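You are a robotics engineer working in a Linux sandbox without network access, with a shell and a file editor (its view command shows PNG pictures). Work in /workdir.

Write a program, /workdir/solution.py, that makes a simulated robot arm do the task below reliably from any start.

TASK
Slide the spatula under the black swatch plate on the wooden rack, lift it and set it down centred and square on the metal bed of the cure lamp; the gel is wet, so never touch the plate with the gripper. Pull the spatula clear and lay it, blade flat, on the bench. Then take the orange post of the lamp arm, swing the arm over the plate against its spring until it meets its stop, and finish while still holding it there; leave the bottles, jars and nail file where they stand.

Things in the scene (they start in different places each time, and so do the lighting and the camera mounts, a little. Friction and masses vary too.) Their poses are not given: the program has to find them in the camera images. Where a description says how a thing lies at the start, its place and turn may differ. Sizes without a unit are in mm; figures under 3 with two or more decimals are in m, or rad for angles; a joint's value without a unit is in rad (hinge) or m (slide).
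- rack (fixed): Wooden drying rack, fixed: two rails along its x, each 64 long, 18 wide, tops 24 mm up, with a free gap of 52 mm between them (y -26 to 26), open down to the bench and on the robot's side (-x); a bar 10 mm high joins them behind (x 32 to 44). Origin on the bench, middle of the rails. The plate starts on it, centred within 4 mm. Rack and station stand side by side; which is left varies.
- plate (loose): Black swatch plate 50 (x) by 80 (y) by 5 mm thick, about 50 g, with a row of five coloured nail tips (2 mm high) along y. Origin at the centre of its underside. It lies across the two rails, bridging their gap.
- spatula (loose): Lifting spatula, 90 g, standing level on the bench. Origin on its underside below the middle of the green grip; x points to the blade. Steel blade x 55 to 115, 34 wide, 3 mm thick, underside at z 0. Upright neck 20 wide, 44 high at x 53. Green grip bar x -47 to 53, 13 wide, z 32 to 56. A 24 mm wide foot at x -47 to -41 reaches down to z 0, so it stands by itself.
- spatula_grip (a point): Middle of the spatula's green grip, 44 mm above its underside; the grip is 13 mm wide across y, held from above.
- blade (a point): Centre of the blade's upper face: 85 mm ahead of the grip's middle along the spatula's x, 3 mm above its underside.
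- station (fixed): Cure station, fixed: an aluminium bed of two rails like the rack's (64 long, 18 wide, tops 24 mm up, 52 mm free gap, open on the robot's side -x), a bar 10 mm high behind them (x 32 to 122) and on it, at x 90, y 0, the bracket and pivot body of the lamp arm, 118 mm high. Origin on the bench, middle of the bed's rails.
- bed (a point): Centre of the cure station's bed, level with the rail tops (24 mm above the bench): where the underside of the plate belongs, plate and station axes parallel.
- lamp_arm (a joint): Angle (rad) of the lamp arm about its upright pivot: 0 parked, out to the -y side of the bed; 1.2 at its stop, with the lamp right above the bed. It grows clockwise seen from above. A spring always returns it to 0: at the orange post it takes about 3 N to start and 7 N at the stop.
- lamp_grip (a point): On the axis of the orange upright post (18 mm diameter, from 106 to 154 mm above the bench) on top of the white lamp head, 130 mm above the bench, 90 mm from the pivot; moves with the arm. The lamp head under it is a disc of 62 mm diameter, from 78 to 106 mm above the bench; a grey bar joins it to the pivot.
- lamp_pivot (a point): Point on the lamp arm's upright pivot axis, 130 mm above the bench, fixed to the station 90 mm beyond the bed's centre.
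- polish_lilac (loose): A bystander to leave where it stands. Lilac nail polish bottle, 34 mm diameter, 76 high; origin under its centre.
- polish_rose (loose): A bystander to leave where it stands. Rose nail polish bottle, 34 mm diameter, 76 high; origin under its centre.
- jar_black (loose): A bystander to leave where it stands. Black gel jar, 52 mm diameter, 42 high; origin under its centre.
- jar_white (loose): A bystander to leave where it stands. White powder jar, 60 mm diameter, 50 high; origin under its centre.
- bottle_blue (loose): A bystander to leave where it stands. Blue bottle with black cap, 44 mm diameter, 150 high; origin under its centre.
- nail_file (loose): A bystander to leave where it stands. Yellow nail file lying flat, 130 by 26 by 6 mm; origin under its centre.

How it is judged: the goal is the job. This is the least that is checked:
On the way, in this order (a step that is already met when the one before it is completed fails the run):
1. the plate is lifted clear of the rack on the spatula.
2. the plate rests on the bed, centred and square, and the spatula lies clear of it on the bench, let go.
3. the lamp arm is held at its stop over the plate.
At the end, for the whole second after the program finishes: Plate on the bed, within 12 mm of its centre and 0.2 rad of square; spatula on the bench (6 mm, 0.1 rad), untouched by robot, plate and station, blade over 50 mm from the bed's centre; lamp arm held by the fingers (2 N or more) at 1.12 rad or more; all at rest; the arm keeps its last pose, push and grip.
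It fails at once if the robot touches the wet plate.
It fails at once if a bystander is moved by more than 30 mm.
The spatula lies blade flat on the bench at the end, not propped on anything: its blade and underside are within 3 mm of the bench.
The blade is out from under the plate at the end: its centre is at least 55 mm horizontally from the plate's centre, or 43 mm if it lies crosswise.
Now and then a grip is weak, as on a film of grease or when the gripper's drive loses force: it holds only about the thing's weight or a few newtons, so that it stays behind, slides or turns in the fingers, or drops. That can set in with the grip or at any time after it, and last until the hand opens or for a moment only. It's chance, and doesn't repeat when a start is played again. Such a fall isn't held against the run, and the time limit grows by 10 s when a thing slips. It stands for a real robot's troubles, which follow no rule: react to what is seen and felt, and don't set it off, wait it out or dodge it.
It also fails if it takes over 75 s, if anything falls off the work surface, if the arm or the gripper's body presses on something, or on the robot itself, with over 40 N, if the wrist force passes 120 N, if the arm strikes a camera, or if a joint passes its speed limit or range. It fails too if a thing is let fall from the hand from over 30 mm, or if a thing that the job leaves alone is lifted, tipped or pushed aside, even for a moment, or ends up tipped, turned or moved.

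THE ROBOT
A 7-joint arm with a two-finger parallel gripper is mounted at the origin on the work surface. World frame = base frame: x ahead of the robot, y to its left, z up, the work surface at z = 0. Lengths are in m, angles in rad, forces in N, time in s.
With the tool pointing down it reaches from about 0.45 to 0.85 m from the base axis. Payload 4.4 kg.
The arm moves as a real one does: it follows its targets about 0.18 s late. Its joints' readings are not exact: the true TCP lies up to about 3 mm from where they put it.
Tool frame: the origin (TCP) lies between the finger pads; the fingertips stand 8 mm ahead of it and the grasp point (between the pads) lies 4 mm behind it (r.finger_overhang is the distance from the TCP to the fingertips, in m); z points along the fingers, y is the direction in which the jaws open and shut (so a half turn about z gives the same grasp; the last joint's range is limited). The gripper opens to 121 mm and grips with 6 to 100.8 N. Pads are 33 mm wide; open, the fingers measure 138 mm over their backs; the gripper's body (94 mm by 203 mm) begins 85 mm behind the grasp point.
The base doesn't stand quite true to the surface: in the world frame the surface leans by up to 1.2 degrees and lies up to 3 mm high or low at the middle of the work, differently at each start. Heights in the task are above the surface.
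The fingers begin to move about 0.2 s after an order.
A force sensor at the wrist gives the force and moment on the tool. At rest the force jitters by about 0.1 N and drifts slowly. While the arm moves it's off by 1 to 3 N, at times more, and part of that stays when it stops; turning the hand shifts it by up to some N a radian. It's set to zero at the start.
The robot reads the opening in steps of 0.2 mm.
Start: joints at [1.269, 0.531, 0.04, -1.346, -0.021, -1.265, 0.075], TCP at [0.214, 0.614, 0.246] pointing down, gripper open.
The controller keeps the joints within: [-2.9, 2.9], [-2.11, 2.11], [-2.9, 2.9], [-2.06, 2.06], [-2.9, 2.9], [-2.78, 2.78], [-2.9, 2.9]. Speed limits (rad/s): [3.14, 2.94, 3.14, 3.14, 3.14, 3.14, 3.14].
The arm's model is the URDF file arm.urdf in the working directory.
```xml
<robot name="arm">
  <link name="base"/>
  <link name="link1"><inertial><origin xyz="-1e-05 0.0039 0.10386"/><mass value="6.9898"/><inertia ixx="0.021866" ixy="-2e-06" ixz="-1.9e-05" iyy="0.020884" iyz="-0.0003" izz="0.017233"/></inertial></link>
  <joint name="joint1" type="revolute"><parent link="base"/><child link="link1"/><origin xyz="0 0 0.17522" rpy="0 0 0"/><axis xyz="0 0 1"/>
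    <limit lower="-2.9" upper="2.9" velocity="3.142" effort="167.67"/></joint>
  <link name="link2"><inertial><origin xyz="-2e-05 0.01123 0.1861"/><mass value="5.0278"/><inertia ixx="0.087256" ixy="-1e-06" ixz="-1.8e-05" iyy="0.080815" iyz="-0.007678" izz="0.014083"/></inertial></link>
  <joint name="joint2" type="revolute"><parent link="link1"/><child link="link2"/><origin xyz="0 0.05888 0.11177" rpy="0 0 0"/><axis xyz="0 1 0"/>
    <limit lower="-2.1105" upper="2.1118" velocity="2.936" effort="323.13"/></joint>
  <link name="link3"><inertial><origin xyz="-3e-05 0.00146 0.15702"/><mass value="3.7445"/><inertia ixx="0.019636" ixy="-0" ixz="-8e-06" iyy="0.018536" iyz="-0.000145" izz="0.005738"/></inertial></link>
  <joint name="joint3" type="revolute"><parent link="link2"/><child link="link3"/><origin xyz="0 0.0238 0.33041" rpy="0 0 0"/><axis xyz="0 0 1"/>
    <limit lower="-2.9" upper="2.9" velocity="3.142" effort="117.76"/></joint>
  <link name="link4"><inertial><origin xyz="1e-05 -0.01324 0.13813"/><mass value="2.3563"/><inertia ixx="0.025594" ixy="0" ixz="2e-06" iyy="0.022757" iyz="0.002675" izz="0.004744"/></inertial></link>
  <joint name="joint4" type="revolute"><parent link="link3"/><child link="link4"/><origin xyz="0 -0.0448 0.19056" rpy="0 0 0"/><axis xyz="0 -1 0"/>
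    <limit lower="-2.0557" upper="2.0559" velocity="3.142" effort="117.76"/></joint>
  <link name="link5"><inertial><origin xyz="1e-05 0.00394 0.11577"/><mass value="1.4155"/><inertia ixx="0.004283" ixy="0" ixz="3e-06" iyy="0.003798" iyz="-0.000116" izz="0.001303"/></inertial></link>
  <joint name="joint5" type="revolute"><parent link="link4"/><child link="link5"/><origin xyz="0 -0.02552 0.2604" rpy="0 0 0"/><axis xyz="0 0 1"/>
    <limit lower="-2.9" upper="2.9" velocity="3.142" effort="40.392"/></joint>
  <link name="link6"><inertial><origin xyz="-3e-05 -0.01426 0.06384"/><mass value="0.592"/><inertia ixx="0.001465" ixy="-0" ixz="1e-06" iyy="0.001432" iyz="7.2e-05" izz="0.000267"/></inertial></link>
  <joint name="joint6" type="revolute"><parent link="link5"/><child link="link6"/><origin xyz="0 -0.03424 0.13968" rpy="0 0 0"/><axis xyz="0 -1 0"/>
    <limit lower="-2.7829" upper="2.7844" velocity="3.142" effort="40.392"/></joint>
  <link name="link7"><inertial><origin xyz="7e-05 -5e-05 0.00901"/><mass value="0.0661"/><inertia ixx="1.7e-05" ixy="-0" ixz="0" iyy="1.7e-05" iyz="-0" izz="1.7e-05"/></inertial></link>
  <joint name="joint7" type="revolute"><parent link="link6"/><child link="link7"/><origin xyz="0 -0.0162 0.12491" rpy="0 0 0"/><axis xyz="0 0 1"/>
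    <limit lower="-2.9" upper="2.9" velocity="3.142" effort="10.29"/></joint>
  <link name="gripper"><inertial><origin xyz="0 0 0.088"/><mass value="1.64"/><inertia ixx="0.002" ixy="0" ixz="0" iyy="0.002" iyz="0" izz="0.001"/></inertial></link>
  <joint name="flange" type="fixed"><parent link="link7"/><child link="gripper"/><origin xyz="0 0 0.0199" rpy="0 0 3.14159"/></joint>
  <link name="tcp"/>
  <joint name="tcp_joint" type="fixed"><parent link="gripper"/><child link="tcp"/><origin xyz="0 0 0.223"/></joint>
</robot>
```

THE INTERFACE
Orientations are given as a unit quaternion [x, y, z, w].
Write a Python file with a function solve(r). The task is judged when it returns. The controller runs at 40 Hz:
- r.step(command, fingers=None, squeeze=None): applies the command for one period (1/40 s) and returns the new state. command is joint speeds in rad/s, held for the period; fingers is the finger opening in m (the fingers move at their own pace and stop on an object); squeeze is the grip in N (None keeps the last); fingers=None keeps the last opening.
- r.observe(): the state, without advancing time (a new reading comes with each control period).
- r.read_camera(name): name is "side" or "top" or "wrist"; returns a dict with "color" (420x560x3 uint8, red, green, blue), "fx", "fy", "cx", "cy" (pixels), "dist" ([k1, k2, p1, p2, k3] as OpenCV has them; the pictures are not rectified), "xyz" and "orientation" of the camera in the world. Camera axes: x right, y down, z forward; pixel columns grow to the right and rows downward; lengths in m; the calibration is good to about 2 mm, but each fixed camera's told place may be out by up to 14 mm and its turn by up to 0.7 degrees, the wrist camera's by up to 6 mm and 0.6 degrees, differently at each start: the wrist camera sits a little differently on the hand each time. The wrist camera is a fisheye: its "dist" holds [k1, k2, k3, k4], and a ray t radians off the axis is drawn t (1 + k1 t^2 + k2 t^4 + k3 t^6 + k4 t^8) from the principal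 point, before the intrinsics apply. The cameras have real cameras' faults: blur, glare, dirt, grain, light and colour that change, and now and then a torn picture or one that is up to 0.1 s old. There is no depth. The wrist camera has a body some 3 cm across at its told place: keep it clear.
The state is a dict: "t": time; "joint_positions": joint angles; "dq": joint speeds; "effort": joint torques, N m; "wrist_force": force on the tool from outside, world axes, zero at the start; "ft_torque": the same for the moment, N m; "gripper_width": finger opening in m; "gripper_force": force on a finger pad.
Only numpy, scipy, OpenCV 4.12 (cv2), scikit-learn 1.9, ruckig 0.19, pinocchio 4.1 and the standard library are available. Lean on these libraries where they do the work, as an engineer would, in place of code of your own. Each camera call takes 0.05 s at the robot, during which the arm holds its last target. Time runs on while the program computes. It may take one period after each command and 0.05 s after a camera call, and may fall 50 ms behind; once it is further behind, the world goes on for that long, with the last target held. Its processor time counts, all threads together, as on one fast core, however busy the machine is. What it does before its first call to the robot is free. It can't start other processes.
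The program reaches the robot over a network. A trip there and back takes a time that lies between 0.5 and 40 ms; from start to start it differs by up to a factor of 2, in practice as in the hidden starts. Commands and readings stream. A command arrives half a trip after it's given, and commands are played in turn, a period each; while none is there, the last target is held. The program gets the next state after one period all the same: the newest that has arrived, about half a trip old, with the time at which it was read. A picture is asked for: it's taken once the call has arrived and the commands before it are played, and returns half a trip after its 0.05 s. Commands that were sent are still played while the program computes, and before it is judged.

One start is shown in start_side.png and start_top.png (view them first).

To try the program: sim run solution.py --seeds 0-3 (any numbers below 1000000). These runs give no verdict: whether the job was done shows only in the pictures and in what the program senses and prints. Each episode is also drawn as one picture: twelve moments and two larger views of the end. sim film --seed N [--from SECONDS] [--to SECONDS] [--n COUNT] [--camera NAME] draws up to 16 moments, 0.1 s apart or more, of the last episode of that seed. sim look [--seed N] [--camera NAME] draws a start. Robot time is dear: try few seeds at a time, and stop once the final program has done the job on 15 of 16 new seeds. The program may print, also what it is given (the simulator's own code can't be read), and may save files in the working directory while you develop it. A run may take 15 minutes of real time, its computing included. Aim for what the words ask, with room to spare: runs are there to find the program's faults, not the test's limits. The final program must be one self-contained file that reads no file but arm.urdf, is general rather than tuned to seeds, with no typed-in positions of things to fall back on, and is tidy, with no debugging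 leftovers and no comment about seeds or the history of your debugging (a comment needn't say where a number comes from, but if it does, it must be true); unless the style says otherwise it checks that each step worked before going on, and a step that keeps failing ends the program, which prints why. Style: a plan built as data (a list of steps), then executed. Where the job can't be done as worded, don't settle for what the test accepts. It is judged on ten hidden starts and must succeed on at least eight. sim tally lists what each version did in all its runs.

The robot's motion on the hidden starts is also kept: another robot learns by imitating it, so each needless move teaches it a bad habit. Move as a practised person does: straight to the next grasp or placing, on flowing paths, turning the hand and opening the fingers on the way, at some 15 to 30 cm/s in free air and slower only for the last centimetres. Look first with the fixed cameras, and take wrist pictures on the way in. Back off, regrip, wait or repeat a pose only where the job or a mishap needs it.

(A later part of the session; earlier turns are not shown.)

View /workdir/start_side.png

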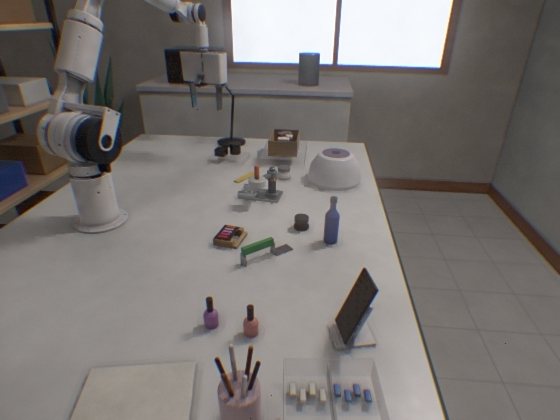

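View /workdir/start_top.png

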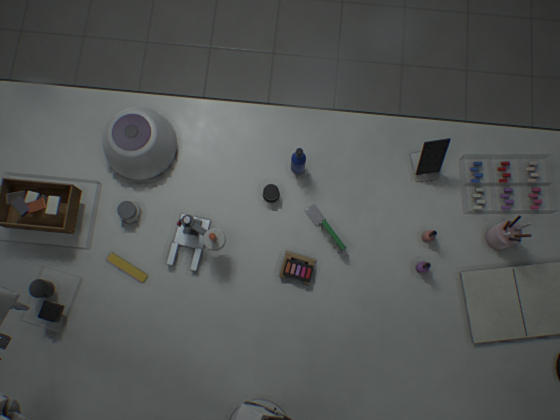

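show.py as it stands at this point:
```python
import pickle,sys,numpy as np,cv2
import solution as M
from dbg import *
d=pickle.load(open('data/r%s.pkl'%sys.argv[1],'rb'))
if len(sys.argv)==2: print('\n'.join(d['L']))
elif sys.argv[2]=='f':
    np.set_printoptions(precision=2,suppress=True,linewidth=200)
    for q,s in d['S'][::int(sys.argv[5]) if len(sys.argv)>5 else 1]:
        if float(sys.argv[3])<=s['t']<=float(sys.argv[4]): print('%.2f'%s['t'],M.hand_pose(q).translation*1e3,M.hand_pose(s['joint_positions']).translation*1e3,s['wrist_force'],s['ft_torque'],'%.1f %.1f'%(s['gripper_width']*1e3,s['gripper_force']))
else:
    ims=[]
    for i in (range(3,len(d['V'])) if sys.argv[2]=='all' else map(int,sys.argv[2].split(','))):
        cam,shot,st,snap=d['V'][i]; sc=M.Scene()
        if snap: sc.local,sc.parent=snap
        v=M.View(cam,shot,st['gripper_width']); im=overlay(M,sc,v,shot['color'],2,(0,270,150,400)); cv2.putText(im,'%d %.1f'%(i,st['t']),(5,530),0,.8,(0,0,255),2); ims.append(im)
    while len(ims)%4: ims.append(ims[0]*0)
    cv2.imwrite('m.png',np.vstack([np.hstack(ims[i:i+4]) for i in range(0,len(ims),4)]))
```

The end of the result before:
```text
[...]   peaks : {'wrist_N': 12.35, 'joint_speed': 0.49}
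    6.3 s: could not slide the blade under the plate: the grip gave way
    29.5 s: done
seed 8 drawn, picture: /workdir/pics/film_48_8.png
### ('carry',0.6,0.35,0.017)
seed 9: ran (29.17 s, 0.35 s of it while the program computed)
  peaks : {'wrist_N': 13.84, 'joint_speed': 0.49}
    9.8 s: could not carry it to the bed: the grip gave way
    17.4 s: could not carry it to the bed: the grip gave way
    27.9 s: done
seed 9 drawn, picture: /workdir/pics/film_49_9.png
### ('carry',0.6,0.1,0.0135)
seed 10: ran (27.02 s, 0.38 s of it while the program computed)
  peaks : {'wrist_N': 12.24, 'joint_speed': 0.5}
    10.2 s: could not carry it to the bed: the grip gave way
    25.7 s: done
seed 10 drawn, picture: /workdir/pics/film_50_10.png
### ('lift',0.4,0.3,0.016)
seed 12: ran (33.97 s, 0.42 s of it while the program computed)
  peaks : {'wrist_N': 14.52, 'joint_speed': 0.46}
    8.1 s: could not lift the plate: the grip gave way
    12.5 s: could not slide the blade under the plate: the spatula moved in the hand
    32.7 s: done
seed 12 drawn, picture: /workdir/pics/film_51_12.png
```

```bash
cd /workdir; for s in 8 9 10 12; do echo "## $s"; python show.py $s | awk '/recover/{p=1} /set it down/{p=0} p' | cut -c1-210; done; python show.py 9 f 16.9 17.8 1;  python show.py 12 7,8,9,10,11,12,13,14; sim film --seed 9 --from 9 --to 19 --n 12 --camera wrist
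```

View /workdir/m.png

```text
## 8
 6.53 == recover F [-0.4  2.5  0.1] w 16.3 goal [447.4 172.   79.   -2.3  19.8  -0.3   0. ]
11.30 find_again spa 0.60/2 | spatula [434.  106.6  -0.2 -16.6  -0.9  -1.2] rack [ 0.3 -1.  24.  -1.2 -0.  -0. ]
11.30 == take the spatula F [-0.1  1.6  0.6] w 40.0 goal [447.5 171.8 158.   -2.3  19.8  -0.3   0. ]
12.12 look#7 v0.15 pla 0.36/1 rac 0.43/1 lam 0.39/8 sta 0.46/3 spa 0.56/2 | plate rac [ 0.2 -1.2 -1.5] bench [-1.5 -0.1 -0.5] cam [ 1.5  0.  -2.2]
        correct [ 1.2  0.1  0.   0.4 -0.5 -0.3]
12.62 look#8 v0.07 pla 0.56/1 rac 0.49/1 lam 0.39/7 sta 0.51/4 spa 0.58/1 | plate rac [-0.  -1.1 -1.6] bench [-1.4 -0.2 -0.7] cam [ 1.6 -0.6 -2.6]
        correct [ 1.8 -0.1 -0.3  0.1 -0.1 -0. ]
13.90 == slide the blade under the plate F [-0.3  4.7 15.7] w 12.7 goal [454.7 101.9  38.9 -16.7  18.1  -1.9   0. ]
14.81 look#9 v0.22 spa 0.51/2 SLIP[5.1] pla 0.34/1 rac 0.31/3 lam 0.24/2 sta 0.32/3 spa 0.49/2 | plate rac [ 0.  -1.  -1.7] bench [-1.5 -0.2 -0.7] cam [ 2.3 -0.5 -2.9]
15.09 look#10 v0.06 spa 0.49/0 SLIP[0.7] pla 0.71/4 rac 0.47/1 sta 0.38/8 spa 0.49/0 | plate rac [-0.1 -1.5 -1.9] bench [-1.4 -0.3 -0.4] cam [ 1.8 -1.5 -3.4]
        correct [ 0.3 -3.8  1.3 -0.1 -0.4  0.2]
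15.45 look#11 v0.00 spa 0.48/1 SLIP[0.9] pla 0.71/1 rac 0.48/1 sta 0.40/6 spa 0.47/1 | plate rac [-0.3 -1.9 -1.9] bench [-1.4 -0.3 -0.3] cam [ 1.8 -0.9 -3.3]
        correct [-0.  -0.8  0.5  0.  -0.1  0.2]
16.40 == lift the plate F [ 0.   1.2 -0.6] w 12.7 goal [511.  233.1  49.8   6.3  19.4  -0.4   0. ]
17.42 look#12 v0.04 pla 0.76/2 SLIP[0.9] pla 0.75/3 rac 0.43/1 lam 0.39/8 sta 0.43/14 spa 0.53/2 | plate spa [88.1 -0.4 -2.1] bench [-1.4 -0.3 -0.3] cam [ 1.8 -0.8 -3.1]
17.42 == carry it to the bed F [ 0.1  1.4 -0.7] w 12.7 goal [510.9 233.3  77.8   6.3  19.4  -0.4   0. ]
18.83 look#13 v0.20 pla 0.79/1 SLIP[0.4] pla 0.78/1 rac 0.45/1 lam 0.37/6 sta 0.39/7 spa 0.54/2 | plate spa [88.  -0.5 -2.3] bench [-1.5 -0.3 -0.3] cam [ 1.8 -1.2 -3.8]
19.84 look#14 v0.02 pla 0.75/2 SLIP[0.7] pla 0.73/2 rac 0.45/3 lam 0.51/4 sta 0.57/4 spa 0.50/3 | plate spa [88.1 -0.5 -2.3] bench [-1.5 -0.5 -0.2] cam [ 1.7 -1.2 -3.8]
        correct [ 0.4 -0.5  0.6  0.1  0.5  0.1]
## 9
10.06 == recover F [-0.7  0.9  0.3] w 17.0 goal [455.8  78.3  79.3   9.7  20.2   0.2   0. ]
14.80 find_again spa 0.60/2 pla 0.23/11 pla 0.14/4 pla 0.69/1 | spatula [432.8  13.9   0.    7.8   0.2  -2.2] spatula [89.2  2.5  3.  -9.7 -0.  -0. ]
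14.80 == take the spatula F [-0.6 -0.7  0. ] w 40.0 goal [455.7  78.4 159.1   9.7  20.2   0.1   0. ]
15.75 look#9 v0.13 pla 0.63/1 rac 0.53/4 lam 0.54/1 sta 0.43/2 spa 0.54/2 | plate spa [89.3  2.3 -9.6] bench [-1.4  0.2  0. ] cam [-2.1 -0.6 -3. ]
        correct [-0.8  0.9  0.1 -0.1 -0.2 -0.4]
17.02 == carry it to the bed F [-1.1  2.1 16.4] w 12.9 goal [450.7  18.5  40.2   6.9  20.1  -2.6   0. ]
17.38 look#9 v0.06 | plate spa [89.3  2.3 -9.6] bench [-1.4  0.2  0. ] cam [-2.1 -0.6 -3. ]
17.69 == carry it to the bed F [-0.4 -0.6 -0.7] w 12.5 goal [451.6  35.1  82.2   7.6  20.1  -2.4   0. ]
18.21 look#11 v0.11 pla 0.70/8 SLIP[8.3] pla 0.65/13 rac 0.48/3 lam 0.48/5 sta 0.46/2 spa 0.34/2 | plate spa [91.6  2.1 -9.8] bench [-1.8  0.1  0. ] cam [-2.1 -0.3 -4. ]
19.23 look#12 v0.02 pla 0.59/5 SLIP[3.1] pla 0.55/4 rac 0.51/10 lam 0.38/10 sta 0.44/3 spa 0.29/3 | plate spa [91.8  1.8 -9.9] bench [-1.7  0.1  0.2] cam [-1.6 -0.3 -3.9]
        correct [-1.8 -1.1  2.9 -0.4 -1.4  0.2]
## 10
10.44 == recover F [ 0.6 -1.7 -0.2] w 0.5 goal [445.7 -21.5  79.1   0.1  19.3   0.5   0. ]
11.88 find_again spa 0.54/3 pla 0.21/5 pla 0.20/4 pla 0.69/2 | spatula [431.2  37.4   0.   -0.2  -0.7   2.2] spatula [89.6 -6.2  3.   2.1 -0.  -0. ]
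11.88 == take the spatula F [0.2 0.3 0.1] w 40.0 goal [445.7 -21.5 157.5   0.1  19.3   0.5   0. ]
12.85 look#10 v0.12 pla 0.62/0 rac 0.59/3 lam 0.39/5 sta 0.41/3 spa 0.49/2 | plate spa [89.3 -5.7  2.5] bench [-1.7 -0.5  0.6] cam [ 4.6 -0.2 -4.3]
        correct [ 0.2 -0.6 -0.3 -0.1 -0.1 -0.4]
14.12 == carry it to the bed F [-0.4 -1.1 12.6] w 12.7 goal [449.4  34.4  39.1   0.7  18.8   2.5   0. ]
15.13 look#11 v0.20 pla 0.76/2 SLIP[0.0] pla 0.75/2 rac 0.40/2 lam 0.40/17 sta 0.28/6 spa 0.52/2 | plate spa [88.5 -6.2  2.7] bench [-1.9 -0.5  0.7] cam [ 4.4 -0.1 -4.5]
16.15 look#12 v0.02 pla 0.77/1 SLIP[0.8] pla 0.76/1 rac 0.47/9 lam 0.42/4 sta 0.45/5 spa 0.55/3 | plate spa [88.5 -6.3  2.6] bench [-1.7 -0.5  0.5] cam [ 3.7 -0.5 -4.1]
        correct [-0.  -1.7 -1.2 -0.1  0.2 -0. ]
## 12
 8.39 == recover F [0.2 0.2 0.4] w 10.4 goal [ 536.9 -108.8   81.5   -7.4   19.6   -0.8    0. ]
 9.82 find_again spa 0.59/8 pla 0.22/1 pla 0.76/1 | spatula [ 516.1 -109.4   -0.4   -6.1    2.2    0.2] rack [-0.1 -5.1 24.  -3.  -0.   0. ]
 9.82 == take the spatula F [-0.   0.5  0.4] w 40.0 goal [ 536.9 -108.8  161.1   -7.4   19.6   -0.8    0. ]
10.66 look#8 v0.13 pla 0.72/1 rac 0.60/1 lam 0.49/5 sta 0.55/2 spa 0.47/1 | plate rac [ 0.7 -5.1 -2.9] bench [-0.4 -0.5 -0.7] cam [1.7 0.7 0.1]
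        correct [ 0.9 -0.4 -0.3  0.1  0.2  0.2]
11.93 == slide the blade under the plate F [0.3 1.8 0.4] w 12.7 goal [ 536.5 -111.5   40.6   -6.2   21.8   -0.3    0. ]
12.53 look#10 v0.03 SLIP[inf] spa 0.65/2 SLIP[11.5] | plate rac [ 0.7 -5.1 -2.9] bench [-0.4 -0.5 -0.7] cam [1.7 0.7 0.1]
12.78 == recover F [-0.2  0.8 -1. ] w 12.7 goal [ 534.6 -115.7   53.    -7.3   19.3   -0.7    0. ]
16.30 find_again spa 0.35/1 spa 0.59/4 pla 0.23/2 pla 0.78/1 | spatula [ 516.  -113.1   -0.3   -7.6    2.4    0.5] rack [ 0.4 -4.8 24.  -2.8 -0.   0. ]
16.30 == take the spatula F [0.1 0.5 0.6] w 40.0 goal [ 534.8 -116.   160.7   -7.3   19.3   -0.7   -0. ]
17.13 look#13 v0.13 pla 0.72/1 rac 0.59/1 lam 0.49/5 sta 0.58/2 spa 0.46/1 | plate rac [ 0.8 -4.9 -2.9] bench [-0.5 -0.5 -0.6] cam [ 1.8  0.7 -0.3]
        correct [ 0.2 -0.1 -0.3  0.1  0.2 -0.1]
18.41 == slide the blade under the plate F [0.4 1.4 0.4] w 12.7 goal [ 535.8 -115.9   40.5   -7.5   22.    -0.1    0. ]
18.96 look#15 v0.04 SLIP[inf] spa 0.58/2 SLIP[1.9] pla 0.73/3 rac 0.57/1 lam 0.43/3 sta 0.41/4 spa 0.55/3 | plate rac [ 1.7 -5.2 -3.1] bench [-0.6 -0.6 -0.6] cam [ 1.6  0.8 -0.4]
19.16 == lift the plate F [-0.3  0.5 -1.1] w 12.7 goal [ 536.  -116.4   53.1   -7.3   19.5   -0.5    0. ]
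20.17 look#16 v0.04 pla 0.76/4 SLIP[2.7] pla 0.72/6 rac 0.55/1 lam 0.49/5 sta 0.56/2 spa 0.56/5 | plate spa [87.9 -2.7 -3.3] bench [-0.5 -0.6 -0.6] cam [ 1.5  0.7 -0.6]
20.17 == carry it to the bed F [ 0.   0.4 -0.7] w 12.7 goal [ 535.7 -116.1   81.1   -7.3   19.5   -0.5    0. ]
22.00 look#17 v0.20 pla 0.71/3 SLIP[2.8] pla 0.67/3 rac 0.38/11 lam 0.23/1 sta 0.35/1 spa 0.52/2 | plate spa [88.1 -2.8 -3.4] bench [-0.7 -0.6 -0.6] cam [ 1.3  0.9 -0.9]
23.01 look#18 v0.00 pla 0.66/2 SLIP[2.8] pla 0.64/2 rac 0.26/18 lam 0.26/11 sta 0.37/1 spa 0.50/7 | plate spa [88.5 -2.9 -3.3] bench [-0.7 -0.7 -0.5] cam [ 1.3  0.9 -1.1]
        correct [ 0.8 -0.5  0.8  0.1  1.   0.1]
16.90 [450.75  18.51  40.21] [451.23  18.82  41.12] [-0.56 -0.78 -0.03] [ 0.13 -0.58  0.02] 31.1 0.0
16.93 [450.75  18.51  40.21] [451.23  18.78  41.05] [-0.54 -0.71 -0.02] [ 0.14 -0.58  0.02] 27.2 0.0
16.95 [450.75  18.51  40.21] [451.23  18.74  41.  ] [-0.65 -0.66  0.  ] [ 0.14 -0.57  0.01] 23.4 0.0
16.98 [450.75  18.51  40.21] [451.23  18.71  40.96] [-0.51 -0.82  0.01] [ 0.14 -0.59  0.02] 19.5 0.0
17.00 [450.75  18.51  40.21] [451.22  18.66  40.92] [-0.58 -0.86 -0.05] [ 0.14 -0.57  0.02] 15.4 0.0
17.02 [450.75  18.51  40.21] [451.14  18.64  41.05] [-1.07  2.1  16.39] [ 0.67  0.8  -0.21] 12.9 69.9
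17.05 [450.75  18.51  40.21] [451.13  18.58  41.07] [ 1.1   0.4  14.66] [ 0.46  0.12 -0.06] 12.9 69.8
17.07 [450.75  18.51  40.35] [451.13  18.59  41.08] [ 0.54  1.09 13.87] [ 0.48  0.16 -0.1 ] 12.9 69.8
17.10 [450.75  18.51  40.71] [451.13  18.58  41.07] [ 0.53  0.87 13.73] [ 0.52  0.15 -0.1 ] 12.9 69.8
17.12 [450.75  18.51  41.37] [451.12  18.6   41.08] [ 0.55  0.74 14.02] [ 0.43  0.18 -0.09] 12.9 69.8
17.15 [450.75  18.51  42.41] [451.13  18.59  41.08] [ 0.54  0.75 13.83] [ 0.46  0.17 -0.09] 12.9 69.8
17.18 [450.75  18.51  43.87] [451.13  18.59  41.09] [ 0.31  0.85 12.77] [ 0.47  0.12 -0.1 ] 12.7 69.8
17.20 [450.75  18.54  45.77] [451.14  18.61  41.12] [-0.38  1.04  8.55] [ 0.59 -0.03 -0.13] 12.7 69.8
17.23 [450.75  18.67  48.08] [451.16  18.62  41.13] [-0.74 -0.75 -2.51] [ 0.17 -0.71  0.01] 12.9 39.3
17.25 [450.77  18.97  50.77] [451.22  18.64  41.29] [ 0.16 -0.29 -1.68] [ 0.2  -0.78  0.02] 12.9 17.0
17.27 [450.79  19.51  53.74] [451.03  18.6   41.68] [-0.52 -0.8  -1.88] [ 0.16 -0.7   0.02] 12.9 11.3
17.30 [450.84  20.35  56.93] [450.63  18.54  42.46] [-0.52 -1.12 -1.99] [ 0.19 -0.68  0.  ] 12.9 9.8
17.32 [450.9   21.54  60.2 ] [450.2   18.46  43.63] [-0.67 -1.   -2.43] [ 0.21 -0.66  0.01] 12.9 9.4
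17.35 [450.98  23.12  63.46] [449.88  18.4   45.19] [-1.18 -1.13 -2.1 ] [ 0.2  -0.63  0.01] 12.9 9.2
17.38 [451.09  25.11  66.59] [449.75  18.35  47.12] [-0.9  -1.13 -1.91] [ 0.13 -0.63  0.03] 12.9 9.2
17.40 [451.2   27.09  69.69] [449.77  18.49  49.38] [-0.75 -1.57 -1.57] [ 0.07 -0.62  0.05] 12.9 9.2
17.43 [451.3   28.97  72.64] [449.92  18.92  51.92] [-0.89 -2.27 -1.37] [ 0.04 -0.63  0.05] 12.9 9.1
17.45 [451.39  30.67  75.3 ] [450.17  19.67  54.65] [-0.02 -1.01 -2.  ] [ 0.17 -0.8   0.01] 12.7 70.5
17.48 [451.47  32.12  77.57] [450.48  20.72  57.52] [-0.53 -1.1  -1.52] [ 0.1  -0.68  0.03] 12.5 70.0
17.50 [451.54  33.27  79.37] [450.81  21.99  60.48] [-0.59 -1.52 -1.8 ] [ 0.11 -0.67  0.04] 12.5 70.0
17.52 [451.58  34.11  80.69] [451.13  23.42  63.47] [-0.58 -1.63 -1.84] [ 0.12 -0.67  0.02] 12.5 70.0
17.55 [451.61  34.66  81.55] [451.44  24.95  66.38] [-0.39 -1.21 -1.  ] [ 0.15 -0.66  0.02] 12.5 70.0
17.57 [451.63  34.95  82.01] [451.74  26.49  69.15] [-0.47 -1.01 -1.05] [ 0.17 -0.66  0.02] 12.5 70.0
17.60 [451.64  35.06  82.19] [452.    27.98  71.7 ] [-0.6  -0.79 -0.65] [ 0.19 -0.66  0.01] 12.5 70.0
17.62 [451.64  35.08  82.21] [452.22  29.36  73.96] [-0.39 -0.47 -0.46] [ 0.2  -0.64  0.  ] 12.5 70.0
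17.72 [451.64  35.08  82.21] [452.56  32.96  79.46] [-0.44 -0.36 -0.7 ] [ 0.21 -0.65  0.  ] 12.5 70.0
17.74 [451.64  35.18  82.21] [452.5   33.53  80.25] [-0.44 -0.38 -0.79] [ 0.2  -0.65 -0.01] 12.5 70.0
17.77 [451.65  35.42  82.2 ] [452.4   33.95  80.81] [-0.47 -0.61 -0.7 ] [ 0.18 -0.65  0.01] 12.5 70.0
17.79 [451.68  35.87  82.2 ] [452.27  34.26  81.2 ] [-0.61 -0.5  -1.05] [ 0.19 -0.66  0.  ] 12.5 70.0
picture: /workdir/pics/part_1_9.png
```

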